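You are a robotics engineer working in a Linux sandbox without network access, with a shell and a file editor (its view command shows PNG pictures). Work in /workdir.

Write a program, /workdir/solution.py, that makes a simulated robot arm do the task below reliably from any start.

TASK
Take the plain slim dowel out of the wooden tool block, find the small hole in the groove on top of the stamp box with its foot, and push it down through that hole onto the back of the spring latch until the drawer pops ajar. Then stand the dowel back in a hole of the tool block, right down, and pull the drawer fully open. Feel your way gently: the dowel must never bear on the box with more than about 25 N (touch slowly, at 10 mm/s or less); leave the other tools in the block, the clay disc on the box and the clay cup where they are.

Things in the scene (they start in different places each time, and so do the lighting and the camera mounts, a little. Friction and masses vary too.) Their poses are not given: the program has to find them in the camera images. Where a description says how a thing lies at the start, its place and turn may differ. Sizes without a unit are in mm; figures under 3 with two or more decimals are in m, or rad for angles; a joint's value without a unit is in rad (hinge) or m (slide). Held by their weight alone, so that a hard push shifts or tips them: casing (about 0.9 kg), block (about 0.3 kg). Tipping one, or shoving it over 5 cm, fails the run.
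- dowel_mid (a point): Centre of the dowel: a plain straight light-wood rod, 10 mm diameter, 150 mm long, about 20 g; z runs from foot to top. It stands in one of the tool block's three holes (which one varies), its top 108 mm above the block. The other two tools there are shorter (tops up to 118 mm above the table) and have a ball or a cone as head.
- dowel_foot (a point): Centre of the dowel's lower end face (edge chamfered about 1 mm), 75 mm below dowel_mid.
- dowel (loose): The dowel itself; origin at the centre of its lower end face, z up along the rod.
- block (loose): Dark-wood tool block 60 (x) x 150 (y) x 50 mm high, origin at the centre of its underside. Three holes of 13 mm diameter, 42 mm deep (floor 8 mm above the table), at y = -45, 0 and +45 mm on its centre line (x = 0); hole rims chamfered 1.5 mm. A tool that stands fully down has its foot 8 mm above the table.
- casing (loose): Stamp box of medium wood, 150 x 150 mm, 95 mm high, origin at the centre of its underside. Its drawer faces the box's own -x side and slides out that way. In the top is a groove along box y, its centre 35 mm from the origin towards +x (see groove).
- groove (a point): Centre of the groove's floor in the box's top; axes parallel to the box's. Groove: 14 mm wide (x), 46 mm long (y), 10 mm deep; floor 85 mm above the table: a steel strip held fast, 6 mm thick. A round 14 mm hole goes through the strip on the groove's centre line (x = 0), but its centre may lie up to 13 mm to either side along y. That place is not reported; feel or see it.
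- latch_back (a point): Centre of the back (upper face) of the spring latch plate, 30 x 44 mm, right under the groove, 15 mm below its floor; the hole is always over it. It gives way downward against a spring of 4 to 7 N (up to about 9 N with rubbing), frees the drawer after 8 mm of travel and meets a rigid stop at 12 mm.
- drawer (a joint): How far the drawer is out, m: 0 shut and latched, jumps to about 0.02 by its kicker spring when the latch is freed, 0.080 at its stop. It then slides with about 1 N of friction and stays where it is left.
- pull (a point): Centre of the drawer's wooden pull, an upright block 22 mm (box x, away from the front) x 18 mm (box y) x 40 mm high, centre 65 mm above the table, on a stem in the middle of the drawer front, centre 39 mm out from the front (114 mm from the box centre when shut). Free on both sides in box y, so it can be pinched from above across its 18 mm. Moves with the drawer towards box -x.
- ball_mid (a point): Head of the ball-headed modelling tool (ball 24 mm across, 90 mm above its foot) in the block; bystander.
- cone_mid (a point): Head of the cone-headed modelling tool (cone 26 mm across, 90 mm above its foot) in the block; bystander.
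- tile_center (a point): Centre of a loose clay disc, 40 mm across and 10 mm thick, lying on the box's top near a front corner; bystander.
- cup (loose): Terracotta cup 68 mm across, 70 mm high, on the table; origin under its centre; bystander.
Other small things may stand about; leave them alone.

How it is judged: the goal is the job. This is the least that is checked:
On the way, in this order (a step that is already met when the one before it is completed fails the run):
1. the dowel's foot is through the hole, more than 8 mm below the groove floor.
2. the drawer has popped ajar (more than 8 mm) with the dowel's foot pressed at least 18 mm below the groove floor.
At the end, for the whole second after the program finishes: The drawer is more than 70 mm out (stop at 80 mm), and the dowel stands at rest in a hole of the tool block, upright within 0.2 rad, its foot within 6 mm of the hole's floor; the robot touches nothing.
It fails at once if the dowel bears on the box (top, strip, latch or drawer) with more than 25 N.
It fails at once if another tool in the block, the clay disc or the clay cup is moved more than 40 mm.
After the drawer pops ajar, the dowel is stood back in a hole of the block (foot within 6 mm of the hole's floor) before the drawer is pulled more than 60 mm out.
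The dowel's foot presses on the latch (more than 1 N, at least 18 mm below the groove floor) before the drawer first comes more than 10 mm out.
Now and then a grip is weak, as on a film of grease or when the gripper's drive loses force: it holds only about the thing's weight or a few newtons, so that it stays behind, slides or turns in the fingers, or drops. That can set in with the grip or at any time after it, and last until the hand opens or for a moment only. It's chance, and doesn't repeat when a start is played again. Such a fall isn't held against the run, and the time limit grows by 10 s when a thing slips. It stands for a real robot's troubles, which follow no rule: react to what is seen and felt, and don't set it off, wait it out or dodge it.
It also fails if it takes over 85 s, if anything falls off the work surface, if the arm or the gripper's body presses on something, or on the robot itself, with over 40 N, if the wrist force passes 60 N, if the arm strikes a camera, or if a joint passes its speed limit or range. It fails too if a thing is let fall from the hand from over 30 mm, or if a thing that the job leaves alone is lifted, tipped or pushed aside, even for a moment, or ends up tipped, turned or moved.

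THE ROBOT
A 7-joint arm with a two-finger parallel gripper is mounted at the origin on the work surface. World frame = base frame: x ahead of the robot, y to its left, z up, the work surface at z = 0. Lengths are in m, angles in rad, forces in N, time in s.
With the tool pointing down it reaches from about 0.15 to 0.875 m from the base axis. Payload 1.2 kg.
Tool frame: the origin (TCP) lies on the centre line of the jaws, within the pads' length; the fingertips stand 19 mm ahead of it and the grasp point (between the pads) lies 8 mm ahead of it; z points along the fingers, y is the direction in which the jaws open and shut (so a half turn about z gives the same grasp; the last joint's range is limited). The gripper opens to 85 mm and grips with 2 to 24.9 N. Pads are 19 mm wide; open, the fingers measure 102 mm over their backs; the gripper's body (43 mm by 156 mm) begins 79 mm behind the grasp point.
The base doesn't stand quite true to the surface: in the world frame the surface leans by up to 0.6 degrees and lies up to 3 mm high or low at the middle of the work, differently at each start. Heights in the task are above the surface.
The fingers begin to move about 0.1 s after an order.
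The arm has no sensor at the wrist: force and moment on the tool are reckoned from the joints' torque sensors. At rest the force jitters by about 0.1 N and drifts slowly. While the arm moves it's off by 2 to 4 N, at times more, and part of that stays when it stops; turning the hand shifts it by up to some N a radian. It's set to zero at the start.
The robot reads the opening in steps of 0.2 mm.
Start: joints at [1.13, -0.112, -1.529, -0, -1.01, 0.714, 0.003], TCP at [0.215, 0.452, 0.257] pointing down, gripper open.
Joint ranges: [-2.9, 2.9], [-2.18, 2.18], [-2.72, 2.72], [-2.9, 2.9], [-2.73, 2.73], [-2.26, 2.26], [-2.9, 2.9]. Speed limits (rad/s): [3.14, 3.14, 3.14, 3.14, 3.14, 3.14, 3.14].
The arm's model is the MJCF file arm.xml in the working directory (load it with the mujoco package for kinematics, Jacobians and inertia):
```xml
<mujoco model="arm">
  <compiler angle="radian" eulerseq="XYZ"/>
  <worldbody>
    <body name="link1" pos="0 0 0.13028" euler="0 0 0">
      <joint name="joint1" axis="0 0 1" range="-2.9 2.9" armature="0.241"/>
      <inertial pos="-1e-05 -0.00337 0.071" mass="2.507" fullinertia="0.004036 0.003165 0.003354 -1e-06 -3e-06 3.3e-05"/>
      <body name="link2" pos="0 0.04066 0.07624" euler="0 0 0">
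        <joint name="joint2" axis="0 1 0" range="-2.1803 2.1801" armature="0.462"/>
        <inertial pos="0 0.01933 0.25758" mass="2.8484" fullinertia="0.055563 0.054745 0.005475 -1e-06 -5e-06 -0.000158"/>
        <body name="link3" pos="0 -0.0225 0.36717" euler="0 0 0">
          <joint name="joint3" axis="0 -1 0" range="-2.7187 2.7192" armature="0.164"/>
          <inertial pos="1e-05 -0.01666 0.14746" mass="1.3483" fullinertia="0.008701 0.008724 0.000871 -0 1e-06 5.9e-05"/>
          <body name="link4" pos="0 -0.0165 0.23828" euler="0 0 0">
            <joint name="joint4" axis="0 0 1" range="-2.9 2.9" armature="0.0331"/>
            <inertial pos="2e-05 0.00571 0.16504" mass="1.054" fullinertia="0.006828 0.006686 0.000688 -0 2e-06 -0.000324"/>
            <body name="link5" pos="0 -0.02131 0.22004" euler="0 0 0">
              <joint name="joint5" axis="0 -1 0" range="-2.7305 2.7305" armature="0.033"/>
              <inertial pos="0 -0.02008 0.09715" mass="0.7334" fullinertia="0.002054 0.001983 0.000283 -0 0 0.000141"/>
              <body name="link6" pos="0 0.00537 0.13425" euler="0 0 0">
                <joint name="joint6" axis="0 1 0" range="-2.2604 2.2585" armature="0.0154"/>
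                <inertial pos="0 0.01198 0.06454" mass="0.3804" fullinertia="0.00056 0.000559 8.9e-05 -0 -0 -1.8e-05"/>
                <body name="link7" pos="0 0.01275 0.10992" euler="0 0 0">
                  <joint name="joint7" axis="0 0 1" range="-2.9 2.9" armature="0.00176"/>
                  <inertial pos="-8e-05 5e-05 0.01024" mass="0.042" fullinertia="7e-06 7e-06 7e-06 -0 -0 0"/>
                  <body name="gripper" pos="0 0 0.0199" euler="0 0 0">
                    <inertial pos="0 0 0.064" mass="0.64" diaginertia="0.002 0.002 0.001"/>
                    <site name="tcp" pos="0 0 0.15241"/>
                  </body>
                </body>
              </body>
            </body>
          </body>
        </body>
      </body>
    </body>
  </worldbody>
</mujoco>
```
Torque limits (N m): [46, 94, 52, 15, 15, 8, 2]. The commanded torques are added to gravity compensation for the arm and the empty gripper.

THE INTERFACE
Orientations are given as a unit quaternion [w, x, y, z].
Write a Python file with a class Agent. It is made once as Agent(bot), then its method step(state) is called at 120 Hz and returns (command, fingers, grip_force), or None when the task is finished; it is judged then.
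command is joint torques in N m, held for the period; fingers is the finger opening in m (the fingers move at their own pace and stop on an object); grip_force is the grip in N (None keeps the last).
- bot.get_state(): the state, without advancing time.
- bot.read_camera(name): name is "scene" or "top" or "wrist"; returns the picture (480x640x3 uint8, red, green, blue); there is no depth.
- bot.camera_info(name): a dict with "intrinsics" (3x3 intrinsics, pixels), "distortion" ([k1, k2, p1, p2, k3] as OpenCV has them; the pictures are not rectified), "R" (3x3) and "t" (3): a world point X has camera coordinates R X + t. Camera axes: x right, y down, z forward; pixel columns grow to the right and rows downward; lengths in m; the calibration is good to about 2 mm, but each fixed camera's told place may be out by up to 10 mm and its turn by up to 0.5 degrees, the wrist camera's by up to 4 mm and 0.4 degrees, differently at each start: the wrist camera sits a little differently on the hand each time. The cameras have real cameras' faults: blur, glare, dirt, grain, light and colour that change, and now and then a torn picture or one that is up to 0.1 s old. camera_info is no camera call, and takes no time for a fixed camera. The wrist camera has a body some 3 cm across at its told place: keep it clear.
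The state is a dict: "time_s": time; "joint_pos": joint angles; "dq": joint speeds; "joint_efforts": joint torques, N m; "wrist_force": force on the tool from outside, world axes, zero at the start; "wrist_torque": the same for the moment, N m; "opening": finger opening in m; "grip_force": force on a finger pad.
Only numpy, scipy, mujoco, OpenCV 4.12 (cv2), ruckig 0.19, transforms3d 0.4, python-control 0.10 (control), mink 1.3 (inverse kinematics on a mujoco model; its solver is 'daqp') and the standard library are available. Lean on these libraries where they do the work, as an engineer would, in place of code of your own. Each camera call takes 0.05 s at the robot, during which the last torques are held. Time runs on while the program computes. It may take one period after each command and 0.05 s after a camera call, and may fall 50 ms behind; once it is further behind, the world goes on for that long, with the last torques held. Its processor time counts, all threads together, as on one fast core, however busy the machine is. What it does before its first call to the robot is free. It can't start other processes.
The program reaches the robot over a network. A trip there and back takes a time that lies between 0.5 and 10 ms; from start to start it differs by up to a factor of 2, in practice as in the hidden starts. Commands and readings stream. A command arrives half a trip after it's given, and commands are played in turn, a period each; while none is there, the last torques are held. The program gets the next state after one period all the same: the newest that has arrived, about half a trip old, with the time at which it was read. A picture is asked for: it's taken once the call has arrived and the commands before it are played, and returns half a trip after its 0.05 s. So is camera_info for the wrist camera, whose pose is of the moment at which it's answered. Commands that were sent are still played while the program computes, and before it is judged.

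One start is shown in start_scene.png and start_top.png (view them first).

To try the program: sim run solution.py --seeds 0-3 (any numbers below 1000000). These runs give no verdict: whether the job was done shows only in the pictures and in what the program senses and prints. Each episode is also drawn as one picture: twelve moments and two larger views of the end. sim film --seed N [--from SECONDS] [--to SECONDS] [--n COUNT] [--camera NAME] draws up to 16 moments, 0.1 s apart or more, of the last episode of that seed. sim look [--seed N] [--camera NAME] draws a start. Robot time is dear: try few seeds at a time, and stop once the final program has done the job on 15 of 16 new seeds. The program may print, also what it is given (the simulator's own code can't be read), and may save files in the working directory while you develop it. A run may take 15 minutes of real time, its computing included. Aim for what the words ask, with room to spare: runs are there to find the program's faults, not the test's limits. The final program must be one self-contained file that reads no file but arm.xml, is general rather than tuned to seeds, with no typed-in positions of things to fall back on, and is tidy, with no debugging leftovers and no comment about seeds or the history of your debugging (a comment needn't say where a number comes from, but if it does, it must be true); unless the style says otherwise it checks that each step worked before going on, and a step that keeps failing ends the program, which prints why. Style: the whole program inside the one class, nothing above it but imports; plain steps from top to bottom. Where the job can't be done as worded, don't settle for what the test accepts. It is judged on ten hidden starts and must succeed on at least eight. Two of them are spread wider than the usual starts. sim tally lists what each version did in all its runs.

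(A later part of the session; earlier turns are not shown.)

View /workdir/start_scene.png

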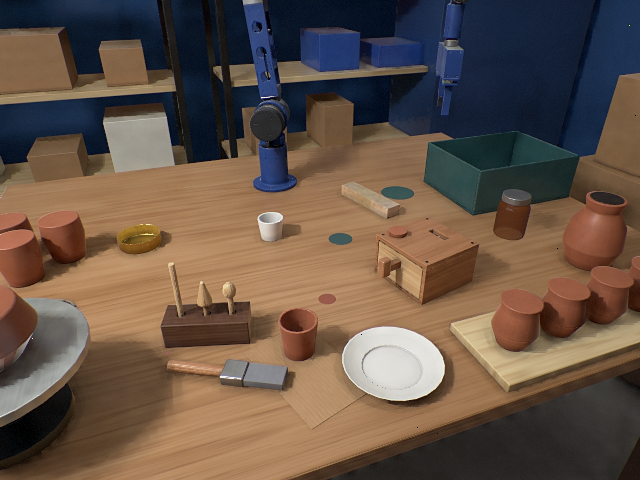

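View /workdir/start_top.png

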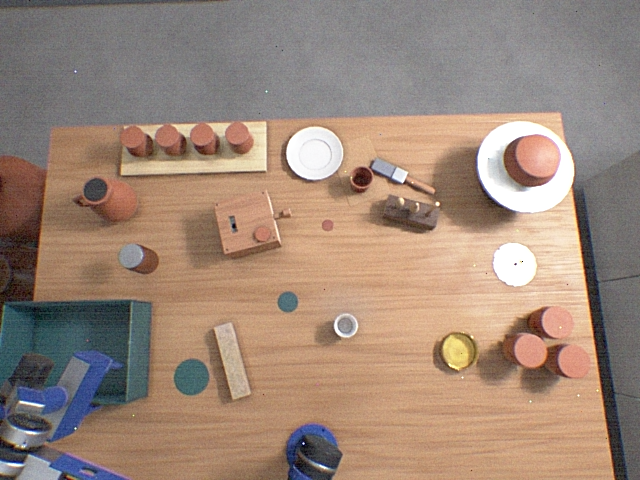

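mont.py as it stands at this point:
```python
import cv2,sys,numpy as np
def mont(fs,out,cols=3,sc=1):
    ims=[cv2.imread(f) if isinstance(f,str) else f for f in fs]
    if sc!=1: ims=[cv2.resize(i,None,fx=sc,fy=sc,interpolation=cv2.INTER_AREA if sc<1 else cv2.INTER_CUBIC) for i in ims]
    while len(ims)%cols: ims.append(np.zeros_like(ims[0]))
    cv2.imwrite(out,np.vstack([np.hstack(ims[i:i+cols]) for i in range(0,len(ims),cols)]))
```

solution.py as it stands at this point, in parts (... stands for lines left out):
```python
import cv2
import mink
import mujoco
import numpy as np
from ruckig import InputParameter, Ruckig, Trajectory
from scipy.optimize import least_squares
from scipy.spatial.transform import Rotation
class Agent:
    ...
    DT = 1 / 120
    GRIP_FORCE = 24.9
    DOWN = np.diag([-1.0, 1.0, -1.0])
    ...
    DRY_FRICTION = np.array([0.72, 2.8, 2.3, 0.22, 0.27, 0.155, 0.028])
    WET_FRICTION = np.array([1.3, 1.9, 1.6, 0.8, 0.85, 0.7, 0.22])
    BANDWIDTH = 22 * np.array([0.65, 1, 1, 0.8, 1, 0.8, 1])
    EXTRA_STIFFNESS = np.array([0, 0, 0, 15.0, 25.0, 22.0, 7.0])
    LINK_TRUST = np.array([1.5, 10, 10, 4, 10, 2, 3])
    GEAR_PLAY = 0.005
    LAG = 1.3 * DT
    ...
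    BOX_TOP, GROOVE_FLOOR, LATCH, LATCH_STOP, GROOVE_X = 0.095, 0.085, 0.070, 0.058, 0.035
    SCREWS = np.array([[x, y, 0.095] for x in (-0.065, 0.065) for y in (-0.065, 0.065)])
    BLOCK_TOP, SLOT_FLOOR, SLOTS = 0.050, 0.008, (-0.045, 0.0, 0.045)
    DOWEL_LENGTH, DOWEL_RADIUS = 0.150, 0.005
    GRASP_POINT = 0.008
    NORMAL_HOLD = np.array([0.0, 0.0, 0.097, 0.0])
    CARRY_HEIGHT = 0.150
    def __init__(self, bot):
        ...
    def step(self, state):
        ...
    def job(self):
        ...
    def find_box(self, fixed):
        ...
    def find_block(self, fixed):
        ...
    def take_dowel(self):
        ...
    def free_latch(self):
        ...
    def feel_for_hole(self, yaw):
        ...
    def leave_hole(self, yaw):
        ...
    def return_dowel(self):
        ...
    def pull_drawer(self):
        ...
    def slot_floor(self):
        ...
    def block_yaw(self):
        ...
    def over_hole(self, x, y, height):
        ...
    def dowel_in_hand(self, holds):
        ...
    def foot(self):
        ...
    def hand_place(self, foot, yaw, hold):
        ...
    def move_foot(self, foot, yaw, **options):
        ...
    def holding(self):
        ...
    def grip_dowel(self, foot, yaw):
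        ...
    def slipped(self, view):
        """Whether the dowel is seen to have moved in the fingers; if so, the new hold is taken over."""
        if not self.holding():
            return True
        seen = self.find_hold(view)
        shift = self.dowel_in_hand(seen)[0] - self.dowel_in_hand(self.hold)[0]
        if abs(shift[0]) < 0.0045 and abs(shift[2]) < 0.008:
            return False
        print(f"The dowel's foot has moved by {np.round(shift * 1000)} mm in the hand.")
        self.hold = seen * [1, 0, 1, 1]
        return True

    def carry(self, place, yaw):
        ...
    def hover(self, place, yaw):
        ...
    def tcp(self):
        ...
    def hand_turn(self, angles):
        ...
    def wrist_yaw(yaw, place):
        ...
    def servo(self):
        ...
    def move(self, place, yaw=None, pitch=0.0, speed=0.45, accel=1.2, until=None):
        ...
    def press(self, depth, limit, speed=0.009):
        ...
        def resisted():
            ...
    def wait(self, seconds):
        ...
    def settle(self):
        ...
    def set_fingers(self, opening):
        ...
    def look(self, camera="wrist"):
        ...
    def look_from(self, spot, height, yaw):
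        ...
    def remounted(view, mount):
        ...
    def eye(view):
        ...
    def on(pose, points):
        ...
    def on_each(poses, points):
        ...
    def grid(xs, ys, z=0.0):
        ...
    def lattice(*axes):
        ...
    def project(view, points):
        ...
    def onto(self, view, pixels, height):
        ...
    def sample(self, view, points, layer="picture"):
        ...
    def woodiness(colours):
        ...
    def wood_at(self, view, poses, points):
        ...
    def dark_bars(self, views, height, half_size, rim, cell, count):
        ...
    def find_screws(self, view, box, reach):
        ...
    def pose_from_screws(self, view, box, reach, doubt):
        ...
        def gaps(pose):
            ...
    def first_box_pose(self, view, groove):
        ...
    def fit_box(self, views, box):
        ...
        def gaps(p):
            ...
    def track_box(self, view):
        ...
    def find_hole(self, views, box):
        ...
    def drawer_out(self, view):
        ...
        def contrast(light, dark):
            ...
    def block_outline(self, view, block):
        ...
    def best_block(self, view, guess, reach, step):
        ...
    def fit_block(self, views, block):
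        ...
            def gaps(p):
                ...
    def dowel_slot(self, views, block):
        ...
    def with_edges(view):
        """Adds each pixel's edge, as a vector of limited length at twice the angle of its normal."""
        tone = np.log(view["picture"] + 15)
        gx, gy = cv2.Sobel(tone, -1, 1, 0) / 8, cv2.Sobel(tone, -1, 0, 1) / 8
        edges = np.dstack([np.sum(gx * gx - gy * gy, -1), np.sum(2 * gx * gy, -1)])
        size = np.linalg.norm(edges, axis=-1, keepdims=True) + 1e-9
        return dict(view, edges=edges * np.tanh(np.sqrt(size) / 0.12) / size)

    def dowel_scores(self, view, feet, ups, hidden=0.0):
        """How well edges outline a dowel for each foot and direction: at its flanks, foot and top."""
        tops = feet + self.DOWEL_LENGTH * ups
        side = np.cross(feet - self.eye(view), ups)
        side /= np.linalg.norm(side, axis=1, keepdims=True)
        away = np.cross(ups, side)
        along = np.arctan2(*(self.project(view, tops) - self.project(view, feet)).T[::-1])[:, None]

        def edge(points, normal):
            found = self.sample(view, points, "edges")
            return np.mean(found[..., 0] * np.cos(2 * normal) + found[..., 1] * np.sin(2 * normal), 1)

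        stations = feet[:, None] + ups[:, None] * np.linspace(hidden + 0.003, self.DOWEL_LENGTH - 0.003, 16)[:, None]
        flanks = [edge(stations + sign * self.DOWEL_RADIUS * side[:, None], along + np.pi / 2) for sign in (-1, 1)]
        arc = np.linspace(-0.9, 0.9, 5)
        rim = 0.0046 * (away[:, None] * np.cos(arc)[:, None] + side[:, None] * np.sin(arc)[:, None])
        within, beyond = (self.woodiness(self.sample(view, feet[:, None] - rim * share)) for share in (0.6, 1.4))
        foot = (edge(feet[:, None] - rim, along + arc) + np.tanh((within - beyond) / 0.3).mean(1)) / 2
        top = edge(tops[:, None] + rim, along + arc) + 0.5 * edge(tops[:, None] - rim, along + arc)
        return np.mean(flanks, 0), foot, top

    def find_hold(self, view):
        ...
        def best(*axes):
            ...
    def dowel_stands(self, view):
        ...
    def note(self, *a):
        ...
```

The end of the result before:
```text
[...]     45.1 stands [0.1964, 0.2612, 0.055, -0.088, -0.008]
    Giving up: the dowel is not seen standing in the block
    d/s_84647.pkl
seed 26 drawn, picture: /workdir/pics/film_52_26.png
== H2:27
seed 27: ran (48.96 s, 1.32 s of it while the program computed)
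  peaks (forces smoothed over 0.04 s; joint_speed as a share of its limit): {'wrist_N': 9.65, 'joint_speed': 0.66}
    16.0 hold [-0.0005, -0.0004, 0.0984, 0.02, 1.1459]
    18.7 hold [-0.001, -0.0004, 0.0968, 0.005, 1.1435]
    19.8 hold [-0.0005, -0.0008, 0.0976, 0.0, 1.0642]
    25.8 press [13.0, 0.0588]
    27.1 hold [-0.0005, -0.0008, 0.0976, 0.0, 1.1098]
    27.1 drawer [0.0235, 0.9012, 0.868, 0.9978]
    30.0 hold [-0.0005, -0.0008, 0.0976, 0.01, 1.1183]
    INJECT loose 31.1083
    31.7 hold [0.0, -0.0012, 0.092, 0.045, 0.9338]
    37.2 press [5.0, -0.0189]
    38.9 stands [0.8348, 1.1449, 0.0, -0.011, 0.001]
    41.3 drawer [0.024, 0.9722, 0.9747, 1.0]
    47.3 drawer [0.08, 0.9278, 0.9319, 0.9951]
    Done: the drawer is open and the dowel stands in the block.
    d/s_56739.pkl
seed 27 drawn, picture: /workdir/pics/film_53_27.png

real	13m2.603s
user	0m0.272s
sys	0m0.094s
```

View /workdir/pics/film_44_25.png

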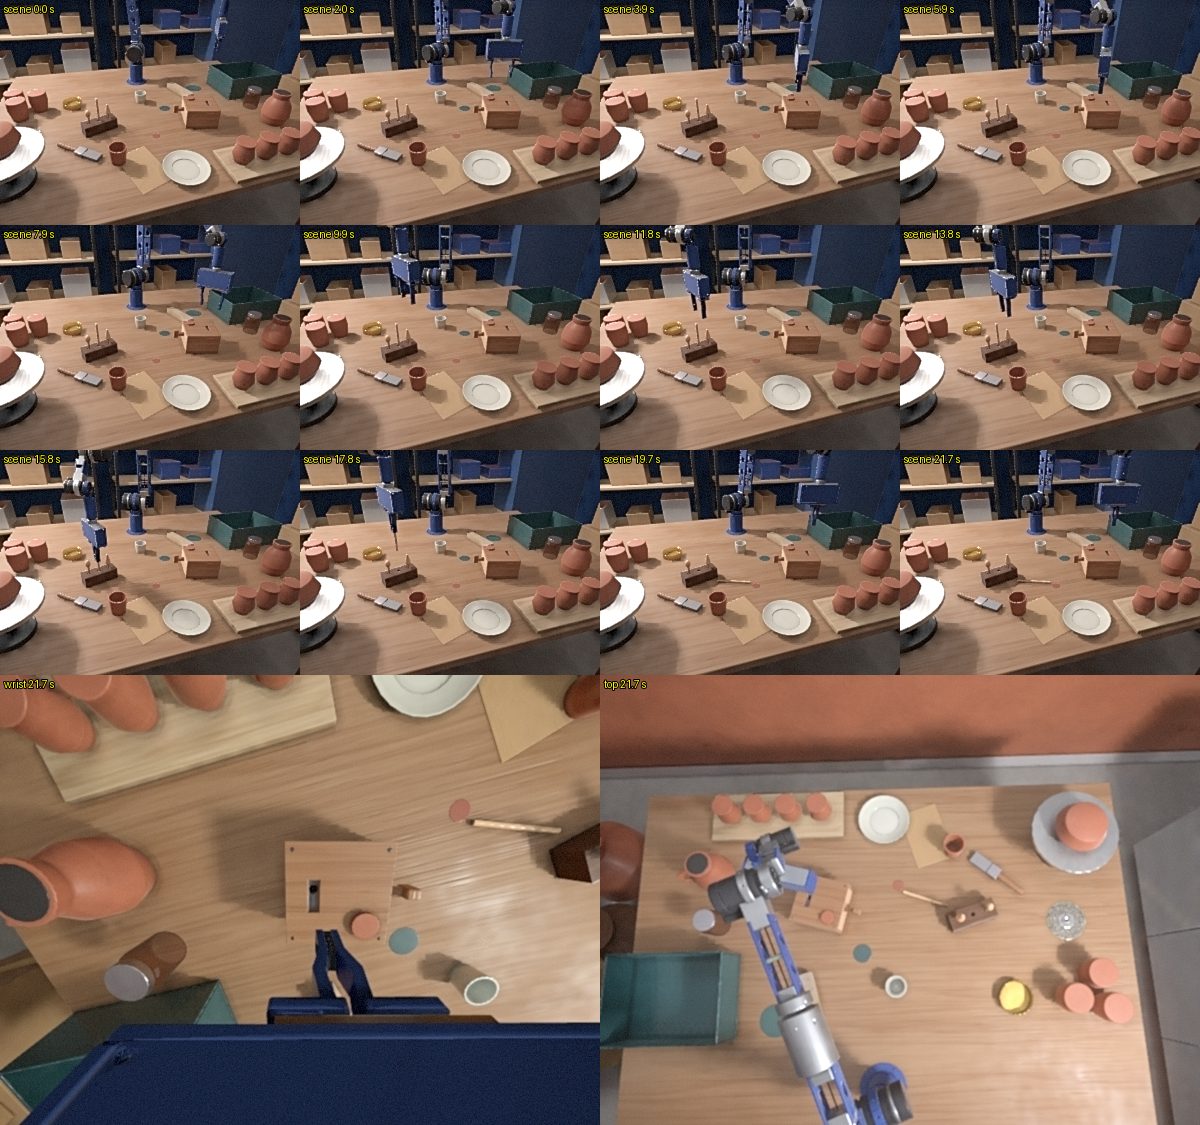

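```bash
cd /workdir; cat > t5.py <<'E'
from solution import *
import pickle,time,sys
from mont import *
np.set_printoptions(precision=4,suppress=True,linewidth=200); cv2.setNumThreads(1)
a=Agent.__new__(Agent);o=[]
a.note=lambda *x:setattr(a,'last',x)
def load(f):
    log,V,N=pickle.load(open(f,'rb')); return log,[dict(v,picture=v['picture'].astype('f4')) for v in V],N
def draw(v,h):
    ax=np.array([np.sin(h[3]),0,np.cos(h[3])]); ft=np.r_[h[:2],.008]+ax*h[2]; an=np.arange(24)*np.pi/12; e1=np.cross([0,1,0],ax)
    c=.005*(np.outer(np.cos(an),e1)+np.outer(np.sin(an),[0,1,0])); P=np.vstack([ft+c,ft-.15*ax+c])@v['hand'].T+v['tcp']; u=(a.project(v,P)-[310,220]+.5)*3
    im=v['picture'][220:390,310:420,::-1]; im=cv2.resize((im*(230/np.percentile(im,99))).clip(0,255).astype('u1'),None,fx=3,fy=3,interpolation=cv2.INTER_CUBIC)
    for p in cv2.convexHull(u.astype('i4'))[::3,0]: cv2.circle(im,tuple(p),1,(0,255,0),-1)
    return im
if __name__=='__main__':
  for f,ts in [('77873',(16.9,20,21.7)),('84647',(19.7,21.1,32.2,35.2)),('56739',(30,31.7)),('73275',(28.8,)),('61342',(31.9,)),('67378',(23.9,))]:
    log,V,N=load('d/s_%s.pkl'%f)
    for t in ts:
        v=min(V,key=lambda v:abs(v['time']-t)); a.hold=v['hold']; h=a.find_hold(v); print(f,t,a.last); o.append(draw(v,h))
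  mont(o,'a.png',6)
E
python t5.py
```

View /workdir/a.png

```text
77873 16.9 ('hold', array([-0.001 ,  0.    ,  0.1031, -0.005 ]), np.float64(1.0630951259795383))
77873 20 ('hold', array([0.0015, 0.    , 0.0872, 0.085 ]), np.float64(0.2804578621354662))
77873 21.7 ('hold', array([ 0.003 , -0.0004,  0.0804,  0.148 ]), np.float64(0.5862538678071856))
84647 19.7 ('hold', array([ 0.    , -0.0004,  0.096 , -0.005 ]), np.float64(0.716393479217008))
84647 21.1 ('hold', array([-0.001 , -0.0004,  0.1031,  0.012 ]), np.float64(0.5560273753863513))
84647 32.2 ('hold', array([-0.002 ,  0.    ,  0.0712,  0.015 ]), np.float64(0.5368861900441184))
84647 35.2 ('hold', array([0.005 , 0.    , 0.0704, 0.17  ]), np.float64(0.4131564048197839))
56739 30 ('hold', array([-0.001 , -0.0004,  0.0968,  0.015 ]), np.float64(1.1180496227237677))
56739 31.7 ('hold', array([ 0.    , -0.0012,  0.092 ,  0.045 ]), np.float64(0.9360152908499914))
73275 28.8 ('hold', array([0.0025, 0.    , 0.1312, 0.    ]), np.float64(0.7941136081989401))
61342 31.9 ('hold', array([-0.0025, -0.0004,  0.0717,  0.014 ]), np.float64(0.8891345324467455))
67378 23.9 ('hold', array([-0.0015,  0.    ,  0.1112, -0.005 ]), np.float64(1.109475637041906))
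```

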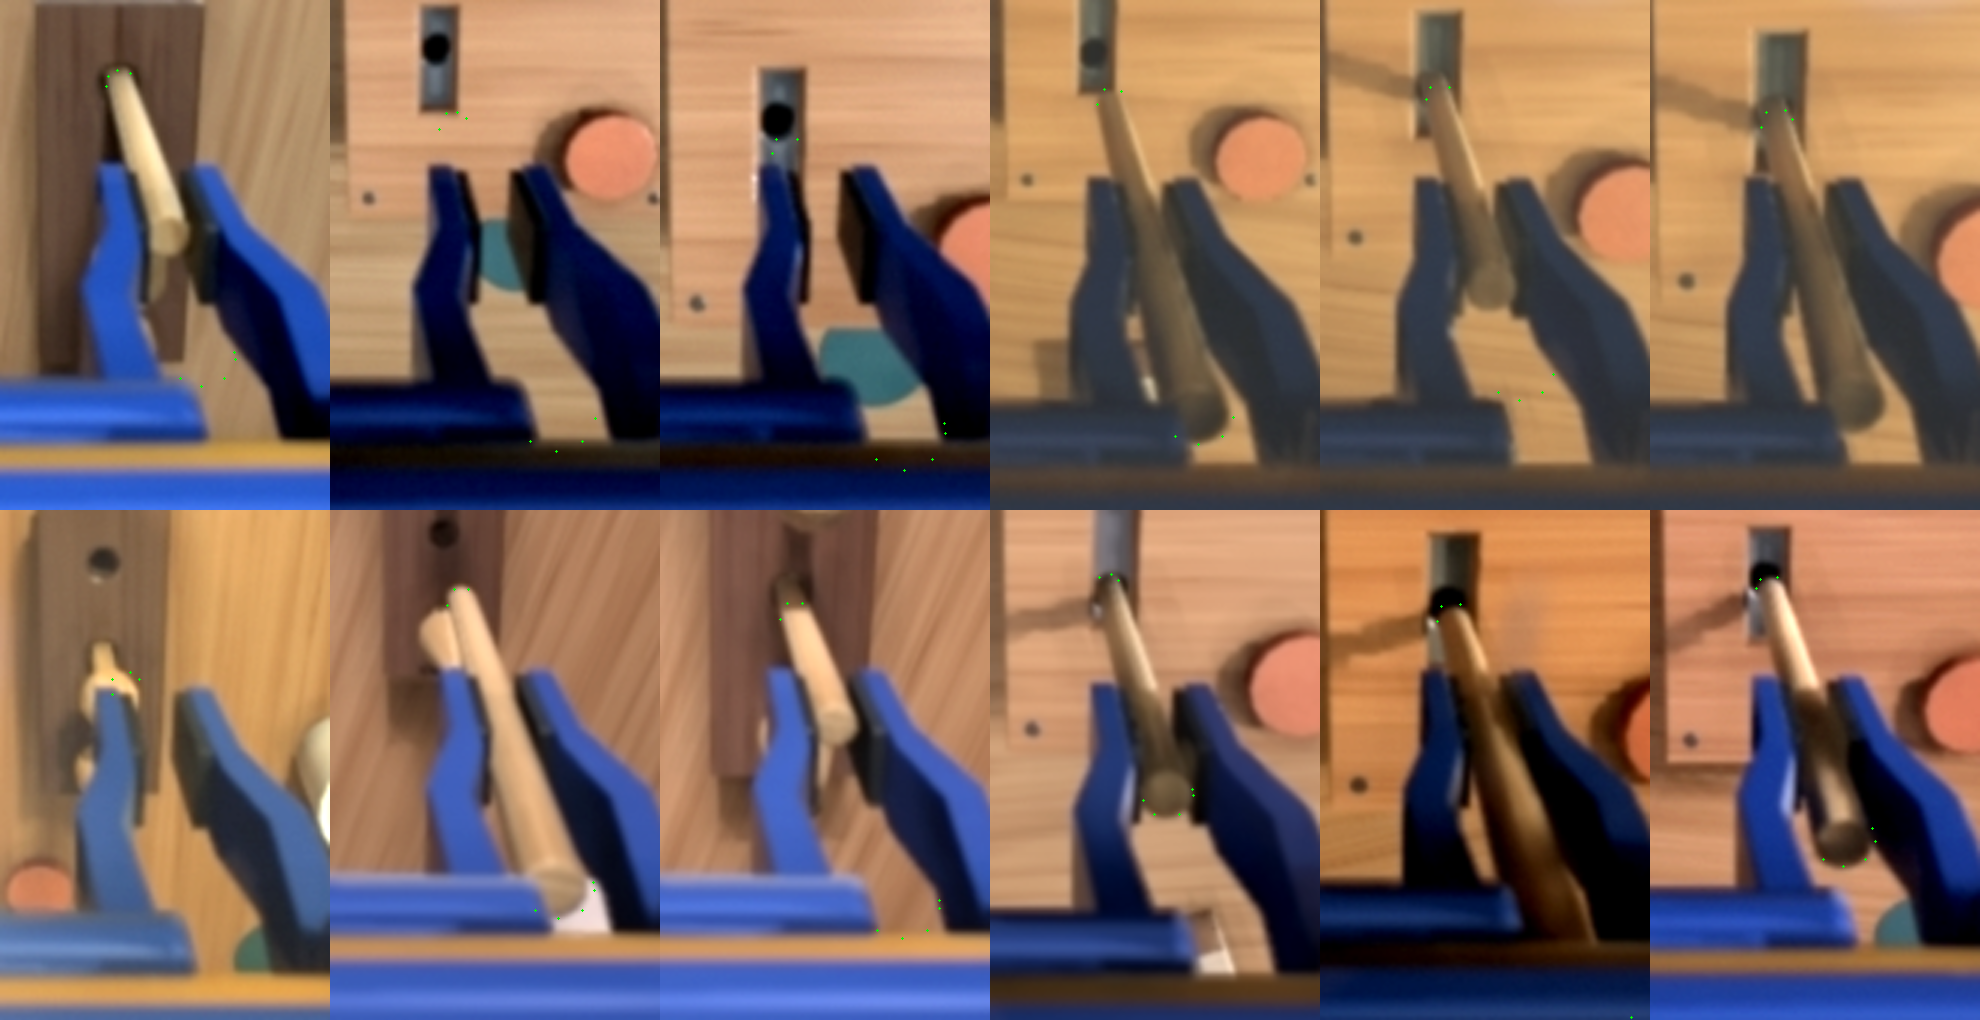

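```bash
cd /workdir; python - <<'E'
s=open('solution.py').read()
i=s.index('    def dowel_scores(');j=s.index('    def note(')
s=s[:i]+'''    def dowel_scores(self, view, lows, highs):
        """How well edges outline a dowel between pairs of points: at its flanks, lower end and upper end."""
        eye, ups = self.eye(view), highs - lows
        ups /= np.linalg.norm(ups, axis=1, keepdims=True)
        side = np.cross(lows - eye, ups)
        side /= np.linalg.norm(side, axis=1, keepdims=True)
        away = np.cross(ups, side)
        along = np.arctan2(*(self.project(view, highs) - self.project(view, lows)).T[::-1])[:, None]

        def edge(points, normal):
            found = self.sample(view, points, "edges")
            return found[..., 0] * np.cos(2 * normal) + found[..., 1] * np.sin(2 * normal)

        # Stations are spread evenly in the picture, not along the dowel.
        shares = np.linspace(0.03, 0.97, 16)
        depth_ratio = ((highs - eye) @ view["R"][2] / ((lows - eye) @ view["R"][2]))[:, None]
        shares = shares / (shares + (1 - shares) * depth_ratio)
        stations = lows[:, None] + (highs - lows)[:, None] * shares[..., None]
        left, right = (edge(stations + sign * self.DOWEL_RADIUS * side[:, None], along + np.pi / 2) for sign in (-1, 1))
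        arc = np.linspace(-0.9, 0.9, 5)
        rim = 0.0046 * (away[:, None] * np.cos(arc)[:, None] + side[:, None] * np.sin(arc)[:, None])
        within, beyond = (self.woodiness(self.sample(view, lows[:, None] - rim * share)) for share in (0.6, 1.4))
        lower = (edge(lows[:, None] - rim, along + arc) + np.tanh((within - beyond) / 0.3)) / 2
        upper = edge(highs[:, None] + rim, along + arc) + 0.5 * edge(highs[:, None] - rim, along + arc)
        return (left + right).mean(1) / 2, lower.mean(1), upper.mean(1)

    def find_hold(self, view, level):
        """The hold that best explains a wrist view, in which the dowel may be sunk into a hole at a level."""
        view, believed, steps = self.with_edges(view), self.hold, np.arange(-4, 5)

        def best(*axes):
            holds = self.lattice(*axes)
            feet, ups = self.dowel_in_hand(holds)
            # The gripper's body hides what is more than 50 mm behind the TCP.
            shown = np.minimum((feet[:, 2] + 0.050) / -ups[:, 2], self.DOWEL_LENGTH)
            feet, ups = view["tcp"] + feet @ view["hand"].T, ups @ view["hand"].T
            lows = feet + ups * np.clip(level - feet[:, 2:], 0, 0.060)
            highs = feet + ups * shown[:, None]
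            flanks, lower, upper = self.dowel_scores(view, lows, highs)
            length = np.linalg.norm(self.project(view, highs) - self.project(view, lows), axis=1) / 110
            change = (holds - believed) / [0.003, 0.001, 0.005, 0.03]
            scores = ((flanks - self.P[0]) * length + self.P[1] * lower + self.P[2] * np.where(shown < self.DOWEL_LENGTH, self.P[3], upper)
                      - self.P[4] * np.log1p(change ** 2).sum(1))
            return holds[scores.argmax()], scores.max()

        near = best(believed[0] + steps * 0.001, 0.0, believed[2] + steps * 0.0015, believed[3] + steps * 0.012)
        slid = best(believed[0] + steps * 0.001, 0.0, np.arange(0.064, 0.160, 0.0015), believed[3] + steps * 0.015)
        turned = best(steps * 0.002, 0.0, np.arange(0.064, 0.160, 0.004), believed[3] + np.arange(-14, 15) * 0.025)
        fits = [best(hold[0] + steps[1:-1] * 0.0006, steps[2:-2] * 0.0005, hold[2] + steps * 0.0008, hold[3] + steps * 0.005)
                for hold, _ in (near, slid, turned)]
        self.note("hold", *max(fits, key=lambda fit: fit[1]))
        return max(fits, key=lambda fit: fit[1])[0]
    P=(.4,.25,.3,.3,.025)

    def dowel_stands(self, view):
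        """Whether a wrist view shows the dowel in its hole in the block, right down."""
        leans = np.arange(-8, 9) * 0.011
        x, y, lift = self.lattice(leans, leans, np.arange(-0.008, 0.046, 0.003)).T
        ups = np.c_[x, y, np.sqrt(1 - x * x - y * y)]
        middle = self.slot_floor() + [0, 0, 0.021]
        flanks, _, upper = self.dowel_scores(self.with_edges(view), middle + 0.024 * ups, middle + (0.129 + lift[:, None]) * ups)
        best = np.argmax(flanks + 0.25 * upper - 5 * abs(lift))
        self.note("stands", flanks[best], upper[best], x[best], y[best], lift[best])
        return flanks[best] > 0.35 and lift[best] < 0.015

'''+s[j:]
s=s.replace('''        seen = self.find_hold(view)
''','''        over_box = np.hypot(*(view["tcp"] - self.box[:3])[:2]) < 0.1
        seen = self.find_hold(view, self.box[2] + self.GROOVE_FLOOR if over_box else self.block[2] + self.BLOCK_TOP)
''')
open('solution.py','w').write(s)
E
cat > t6.py <<'E'
from t5 import *
import glob
from multiprocessing import Pool
D=[]
sp={('77873',16.9):(146,97),('84647',21.1):(129,97),('84647',32.2):(100,68),('56739',31.7):(146,97),('73275',28.8):(131,97),('61342',31.9):(70,97),('61342',34.9):(70,68),('61342',36.5):(70,97),('67378',22.9):(111,97),('67378',23.9):(111,97),('67378',34.7):(111,111)}
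cut={'77873':0,'84647':20,'56739':31,'73275':22,'61342':22,'67378':21,'58825':18,'79167':44}
for f in sorted(glob.glob('d/s_*')):
    k=f[4:9]; log,V,N=load(f)
    for v in V:
        if not .007<v['opening']<.013: continue
        lv=N['box'][2]+.085 if v['tcp'][1]>0 else N['block'][2]+.05
        m=[x for (kk,t),x in sp.items() if kk==k and abs(t-v['time'])<.15]
        if m: D.append((k,v,lv,*m[0]))
        elif v['time']<cut.get(k,99): D.append((k,v,lv,97,97))
def f(i):
    k,v,lv,tr,bel=D[i]; a.hold=np.array([0,0,bel/1e3,0]); h=a.find_hold(v,lv); return (a.dowel_in_hand(h)[0]-[0,0,.008+tr/1e3])*1e3,a.last[2]
for P in eval(sys.argv[1]):
    a.P=P; R=Pool(4).map(f,range(len(D))); E=np.array([r[0] for r in R]); nom=np.array([d[3]==97 for d in D])
    print(P,nom.sum(),'mean',E[nom].mean(0).round(1),'sd',E[nom].std(0).round(1),'max',abs(E[nom]).max(0).round(1),'minscore',np.min([r[1] for r in R]).round(2),'slid',E[~nom][:,[0,2]].round().astype(int).tolist())
E
python t6.py "[(.4,.25,.3,.3,.025),(.25,.25,.3,.3,.025),(.55,.25,.3,.3,.025),(.4,.25,.45,.3,.025),(.4,.4,.3,.3,.025),(.4,.25,.3,.3,.015),(.4,.25,.2,.3,.025)]"
```

```text
(0.4, 0.25, 0.3, 0.3, 0.025) 132 mean [ 0.1 -0.4  1.3] sd [3.2 0.4 7.8] max [30.1  1.  51.9] minscore 0.06 slid [[1, -54], [2, 23], [-2, -1], [0, 23], [0, 3], [-1, 3], [-1, 0], [-2, -1], [-2, -2], [2, 2], [-3, -32]]
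(0.25, 0.25, 0.3, 0.3, 0.025) 132 mean [-0.3 -0.4  0.1] sd [2.1 0.4 5.1] max [15.1  1.  34.3] minscore 0.14 slid [[1, -54], [2, 23], [-2, -1], [0, 23], [0, 3], [-1, 3], [-2, 0], [-2, -1], [-3, -45], [2, 2], [-3, -32]]
(0.55, 0.25, 0.3, 0.3, 0.025) 132 mean [ 0.1 -0.4  2.3] sd [3.2 0.4 9.8] max [29.8  1.  57.1] minscore -0.05 slid [[6, 2], [2, 23], [-2, -1], [0, 23], [0, 3], [-1, 3], [-1, 0], [-2, -1], [-2, -2], [2, 2], [-2, -31]]
(0.4, 0.25, 0.45, 0.3, 0.025) 132 mean [ 0.1 -0.4  1.7] sd [3.3 0.4 8.6] max [29.8  1.  49.3] minscore 0.1 slid [[6, 0], [2, 23], [-2, -1], [0, 23], [0, 3], [-1, 3], [-2, 0], [-2, -1], [-2, -3], [2, 2], [-2, -2]]
(0.4, 0.4, 0.3, 0.3, 0.025) 132 mean [ 0.1 -0.5  0.9] sd [3.3 0.4 8.2] max [30.1  1.  51.9] minscore 0.07 slid [[5, -54], [-2, 1], [-2, -1], [0, 23], [0, 2], [-1, 3], [-1, 1], [-2, -1], [-2, -2], [2, 2], [-3, -32]]
(0.4, 0.25, 0.3, 0.3, 0.015) 132 mean [ 0.2 -0.5  1.4] sd [3.3 0.4 9.3] max [29.8  1.  49.3] minscore 0.08 slid [[0, -72], [-2, 1], [-2, -1], [0, 23], [0, 3], [-1, 3], [-2, 0], [-2, -1], [-2, -3], [2, 2], [-2, -2]]
(0.4, 0.25, 0.2, 0.3, 0.025) 132 mean [-0.2 -0.4  0.2] sd [2.7 0.4 5.4] max [21.7  1.  34.3] minscore -0.02 slid [[1, -54], [2, 23], [-2, -1], [0, 23], [0, 2], [-2, 2], [-1, 0], [-2, -1], [-3, -45], [2, 2], [-3, -32]]
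```

```bash
cd /workdir; cat >> t6.py <<'E'
bad=[i for i in range(len(D)) if abs(E[i,0])>4 or abs(E[i,2])>7][:18]; o=[]
for i in bad:
    k,v,lv,tr,bel=D[i]; a.hold=np.array([0,0,bel/1e3,0]); h=a.find_hold(v,lv); im=draw(v,h); cv2.putText(im,'%s %.0f z%.0f'%(k,v['time'],E[i,2]),(5,20),0,.7,(255,255,255),2); o.append(im)
mont(o,'a.png',6)
E
sed -i 's/for p in cv2.convexHull(u.astype(.i4.))\[::3,0\]/for p in u.astype("i4")[::2]/' t5.py; python t6.py "[(.4,.25,.3,.3,.025)]"
```

View /workdir/a.png

```text
(0.4, 0.25, 0.3, 0.3, 0.025) 132 mean [ 0.1 -0.4  1.3] sd [3.2 0.4 7.8] max [30.1  1.  51.9] minscore 0.06 slid [[1, -54], [2, 23], [-2, -1], [0, 23], [0, 3], [-1, 3], [-1, 0], [-2, -1], [-2, -2], [2, 2], [-3, -32]]
```

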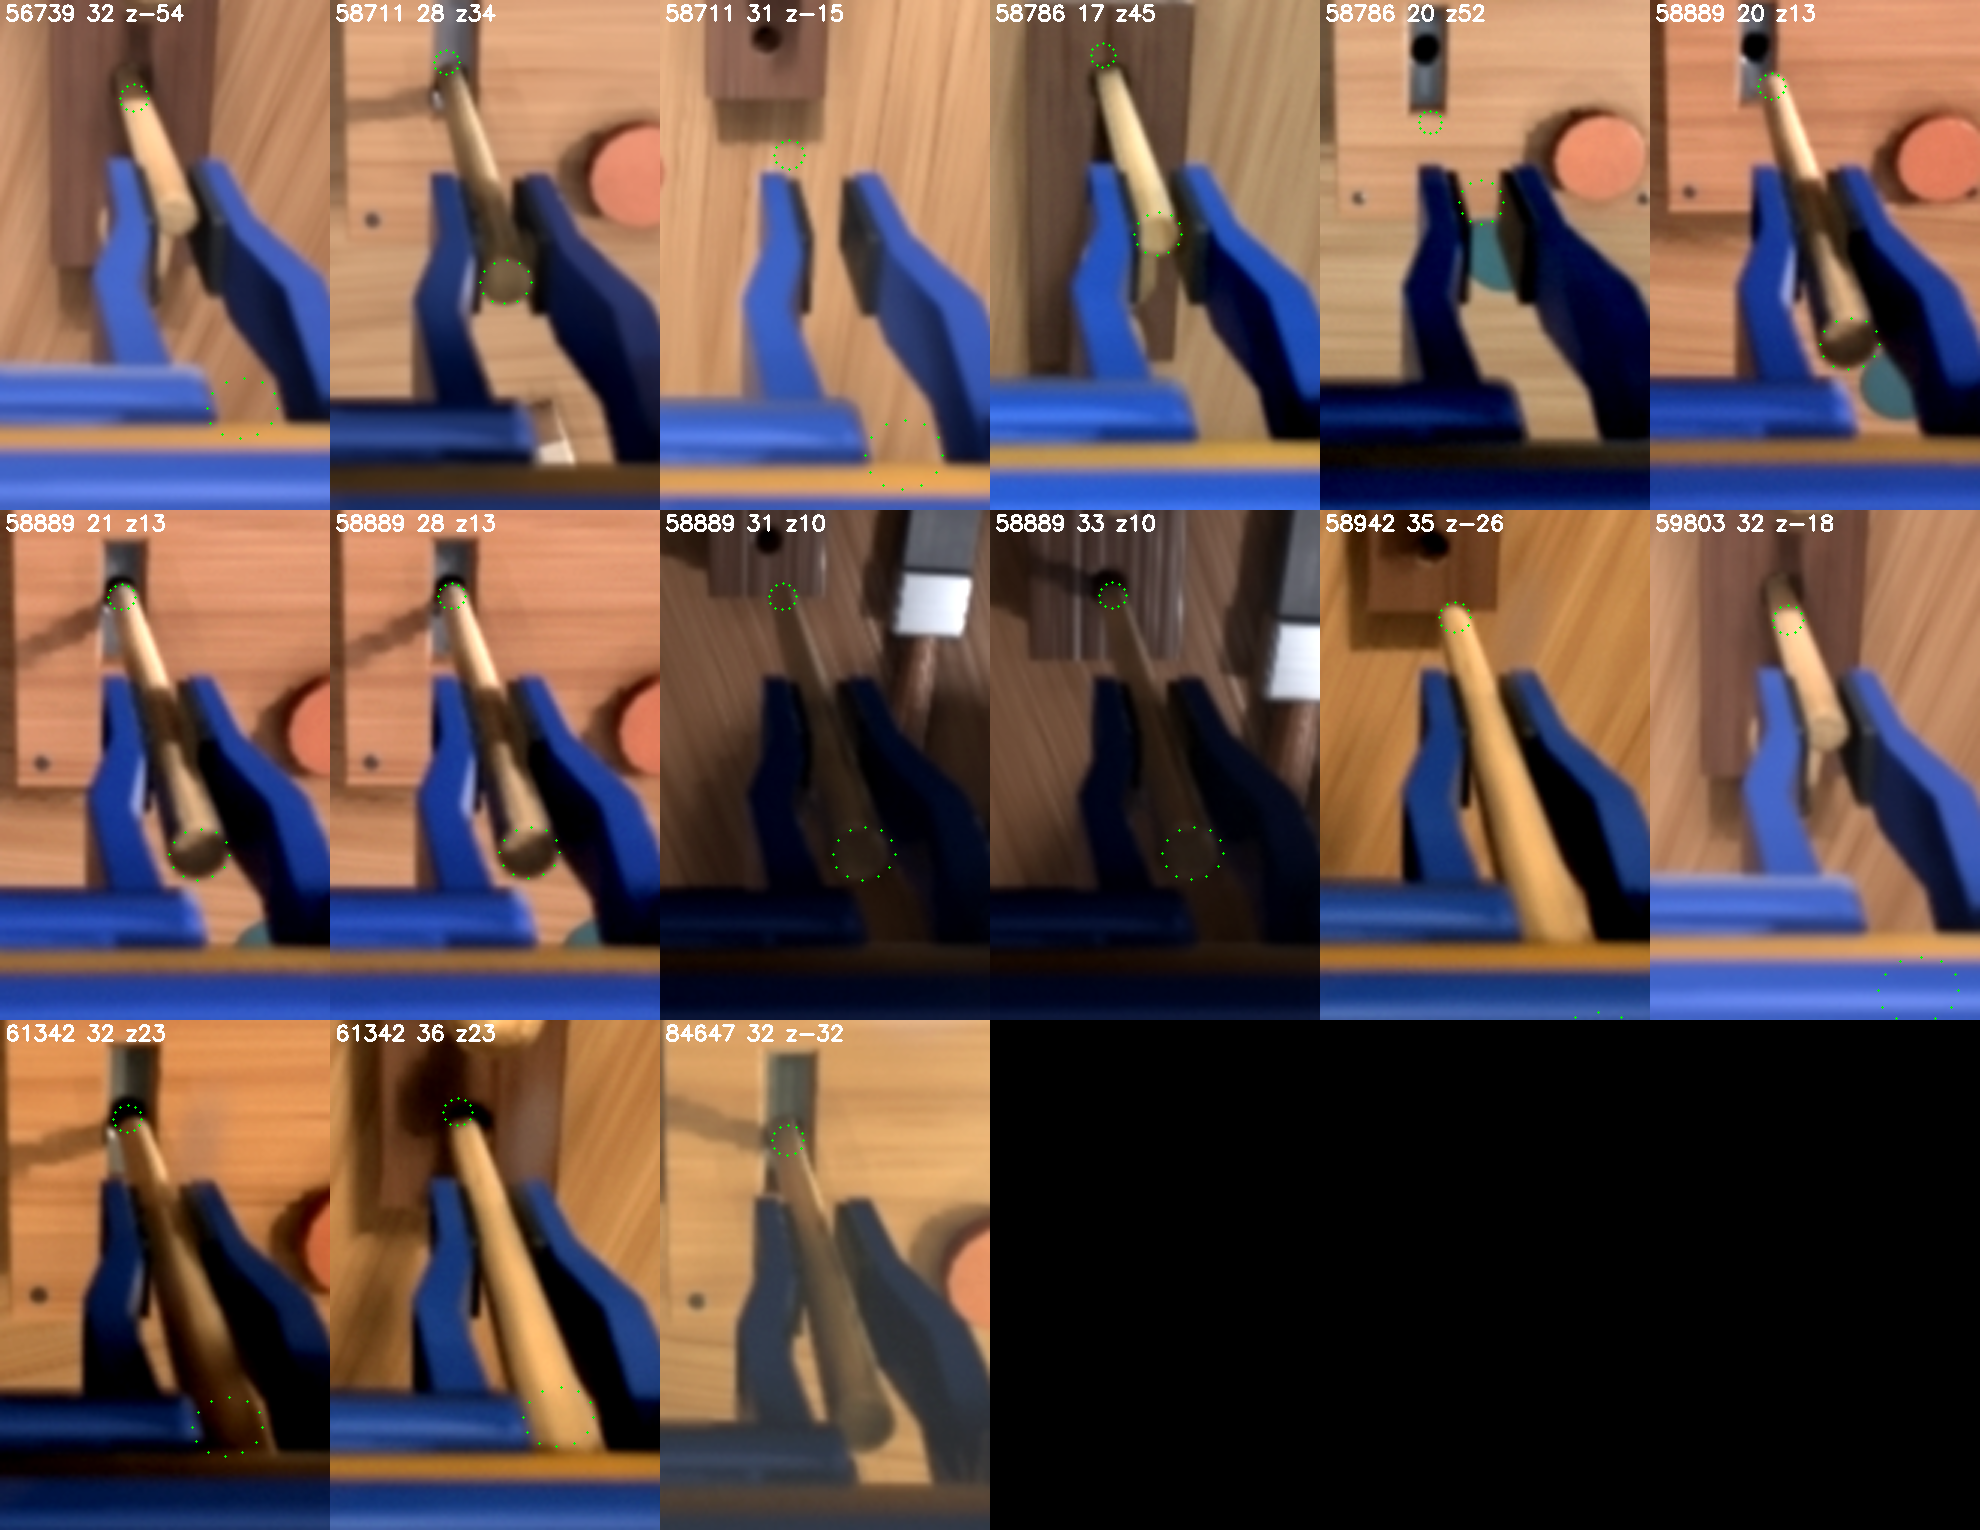

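```bash
cd /workdir; sim tally | tail -18; python - <<'E'
s=open('solution.py').read()
a=s[s.index("            # The gripper's body hides"):s.index('            feet, ups = view["tcp"] + feet')]
s=s.replace(a,'''            # The gripper's body hides what lies beyond this plane through the camera.
            screen = np.array([1.0, 0.0, -self.P[5]])
            shown = np.minimum((self.camera_offset - feet) @ screen / (ups @ screen), self.DOWEL_LENGTH)
''').replace("P=(.4,.25,.3,.3,.025)","P=(.4,.25,.3,.3,.025,.87)")
open('solution.py','w').write(s)
s=open('t6.py').read()
s=s.replace("cut={","a.camera_offset=np.array([-.0755,.0226,-.1322])\nsp.update({('58711',28.4):(131,97),('58786',16.9):(146,97),('58889',20):(110,97),('58889',21):(110,97),('58889',31):(110,110),('58889',33):(110,97),('58942',35):(70,97),('59803',32):(146,97)})\ncut={'58711':22,'58786':0,'58889':18,'58942':22,'59803':31,").replace("<.15]","<.51]")
s=s.replace("a.hold=np.array([0,0,bel/1e3,0])","a.hold=np.array([0,0,bel/1e3,0]); a.camera_offset=v['hand'].T@(v['told_eye']-v['tcp'])")
open('t6.py','w').write(s)
E
python t6.py "[(.4,.25,.3,.3,.025,.84),(.4,.25,.3,.3,.025,.88),(.5,.25,.3,.3,.025,.86),(.4,.25,.3,.5,.025,.86),(.5,.35,.3,.5,.02,.86),(.45,.35,.35,.4,.02,.86)]"
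```

View /workdir/a.png

```text
versions 1-3: 22 runs
version 4, p3.py: 2 runs, on seeds 0-1; peak wrist force 24 N, highest fall 0 mm, largest shift of a thing to be left alone 1 mm
version 5, p3.py: 2 runs, on seeds 0-1; peak wrist force 12 N, highest fall 0 mm, largest shift of a thing to be left alone 0 mm
version 6, dev.py: 4 runs, on seeds 2-5; peak wrist force 15 N, highest fall 0 mm, largest shift of a thing to be left alone 0 mm
version 7, dev.py: 8 runs, on seeds 6-13; peak wrist force 14 N, highest fall 0 mm, largest shift of a thing to be left alone 1 mm
version 8, f_G_25.py: 1 runs, on seeds 25; peak wrist force 2 N, highest fall 76 mm, largest shift of a thing to be left alone 0 mm
version 9, f_H.py: 2 runs, on seeds 26; peak wrist force 15 N, highest fall 27 mm, largest shift of a thing to be left alone 240 mm
version 10, f_D.py: 2 runs, on seeds 23; peak wrist force 14 N, highest fall 7 mm, largest shift of a thing to be left alone 0 mm
version 11, f_A.py: 2 runs, on seeds 20; peak wrist force 2 N, highest fall 0 mm, largest shift of a thing to be left alone 0 mm
version 12, f_C.py: 2 runs, on seeds 22; peak wrist force 18 N, highest fall 0 mm, largest shift of a thing to be left alone 1 mm
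version 13, f_B.py: 2 runs, on seeds 21; peak wrist force 13 N, highest fall 0 mm, largest shift of a thing to be left alone 1 mm
version 14, f_H2.py: 2 runs, on seeds 27; peak wrist force 10 N, highest fall 24 mm, largest shift of a thing to be left alone 0 mm
version 15, f_E.py: 2 runs, on seeds 24; peak wrist force 14 N, highest fall 0 mm, largest shift of a thing to be left alone 0 mm
The program as it stands hasn't run.
(0.4, 0.25, 0.3, 0.3, 0.025, 0.84) 116 mean [-0.2 -0.4  0.2] sd [1.1 0.4 2.5] max [4.1 1.  9.8] minscore 0.31 slid [[0, -51], [-3, 0], [-2, -4], [0, 0], [0, 0], [0, -1], [-1, -3], [-2, 0], [0, -50], [-2, -1], [-1, -1], [1, 27], [0, 3], [-1, 3], [-1, 0], [-2, -1], [-2, -2], [2, 2], [-1, -33]]
(0.4, 0.25, 0.3, 0.3, 0.025, 0.88) 116 mean [-0.2 -0.4  0.6] sd [1.1 0.4 1.8] max [4.1 1.  9.2] minscore 0.31 slid [[4, -53], [-3, 0], [-2, -4], [0, 0], [1, 0], [0, -1], [-1, -3], [-2, -1], [-1, -52], [2, 23], [-1, -1], [1, 23], [0, 3], [-1, 3], [-1, 0], [-2, -1], [-2, -2], [2, 2], [-1, -31]]
(0.5, 0.25, 0.3, 0.3, 0.025, 0.86) 116 mean [-0.1 -0.4  0.7] sd [1.2 0.4 2.3] max [4.1 1.  9.2] minscore 0.21 slid [[4, -56], [-3, 0], [-2, -4], [0, 0], [0, 0], [0, -1], [0, -2], [-2, 0], [3, 0], [2, 25], [-2, -2], [0, 25], [0, 3], [-1, 3], [-1, 0], [-2, -1], [-2, -2], [2, 2], [-2, -32]]
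(0.4, 0.25, 0.3, 0.5, 0.025, 0.86) 116 mean [-0.4 -0.4 -0. ] sd [1.  0.4 1.7] max [3.4 1.  5.2] minscore 0.31 slid [[4, -55], [-3, 0], [-3, -50], [0, 0], [1, 0], [0, -1], [-1, -3], [-2, 0], [0, -49], [2, 25], [-2, -2], [0, 25], [-5, -15], [-1, 3], [-1, 0], [-2, -1], [-2, -2], [2, 2], [-2, -32]]
(0.5, 0.35, 0.3, 0.5, 0.02, 0.86) 116 mean [-0.3 -0.4 -0.3] sd [1.2 0.4 2.5] max [6.1 1.  9.2] minscore 0.27 slid [[4, -54], [-3, 0], [-2, -4], [0, 0], [1, 0], [0, -1], [0, -2], [-2, 0], [0, -71], [-1, 2], [-2, -1], [1, 25], [-5, -15], [-1, 3], [-1, 0], [-2, -1], [-2, -2], [2, 2], [-2, -33]]
(0.45, 0.35, 0.35, 0.4, 0.02, 0.86) 116 mean [-0.2 -0.5  0.1] sd [1.3 0.4 2.8] max [ 6.1  1.  12.1] minscore 0.31 slid [[4, -54], [-3, 0], [-2, -4], [0, 0], [0, 0], [0, -1], [0, -2], [-2, 0], [0, -71], [-1, 2], [-2, -1], [1, 25], [0, 3], [-1, 3], [-1, 1], [-2, -1], [-2, -3], [2, 2], [-2, -33]]
```

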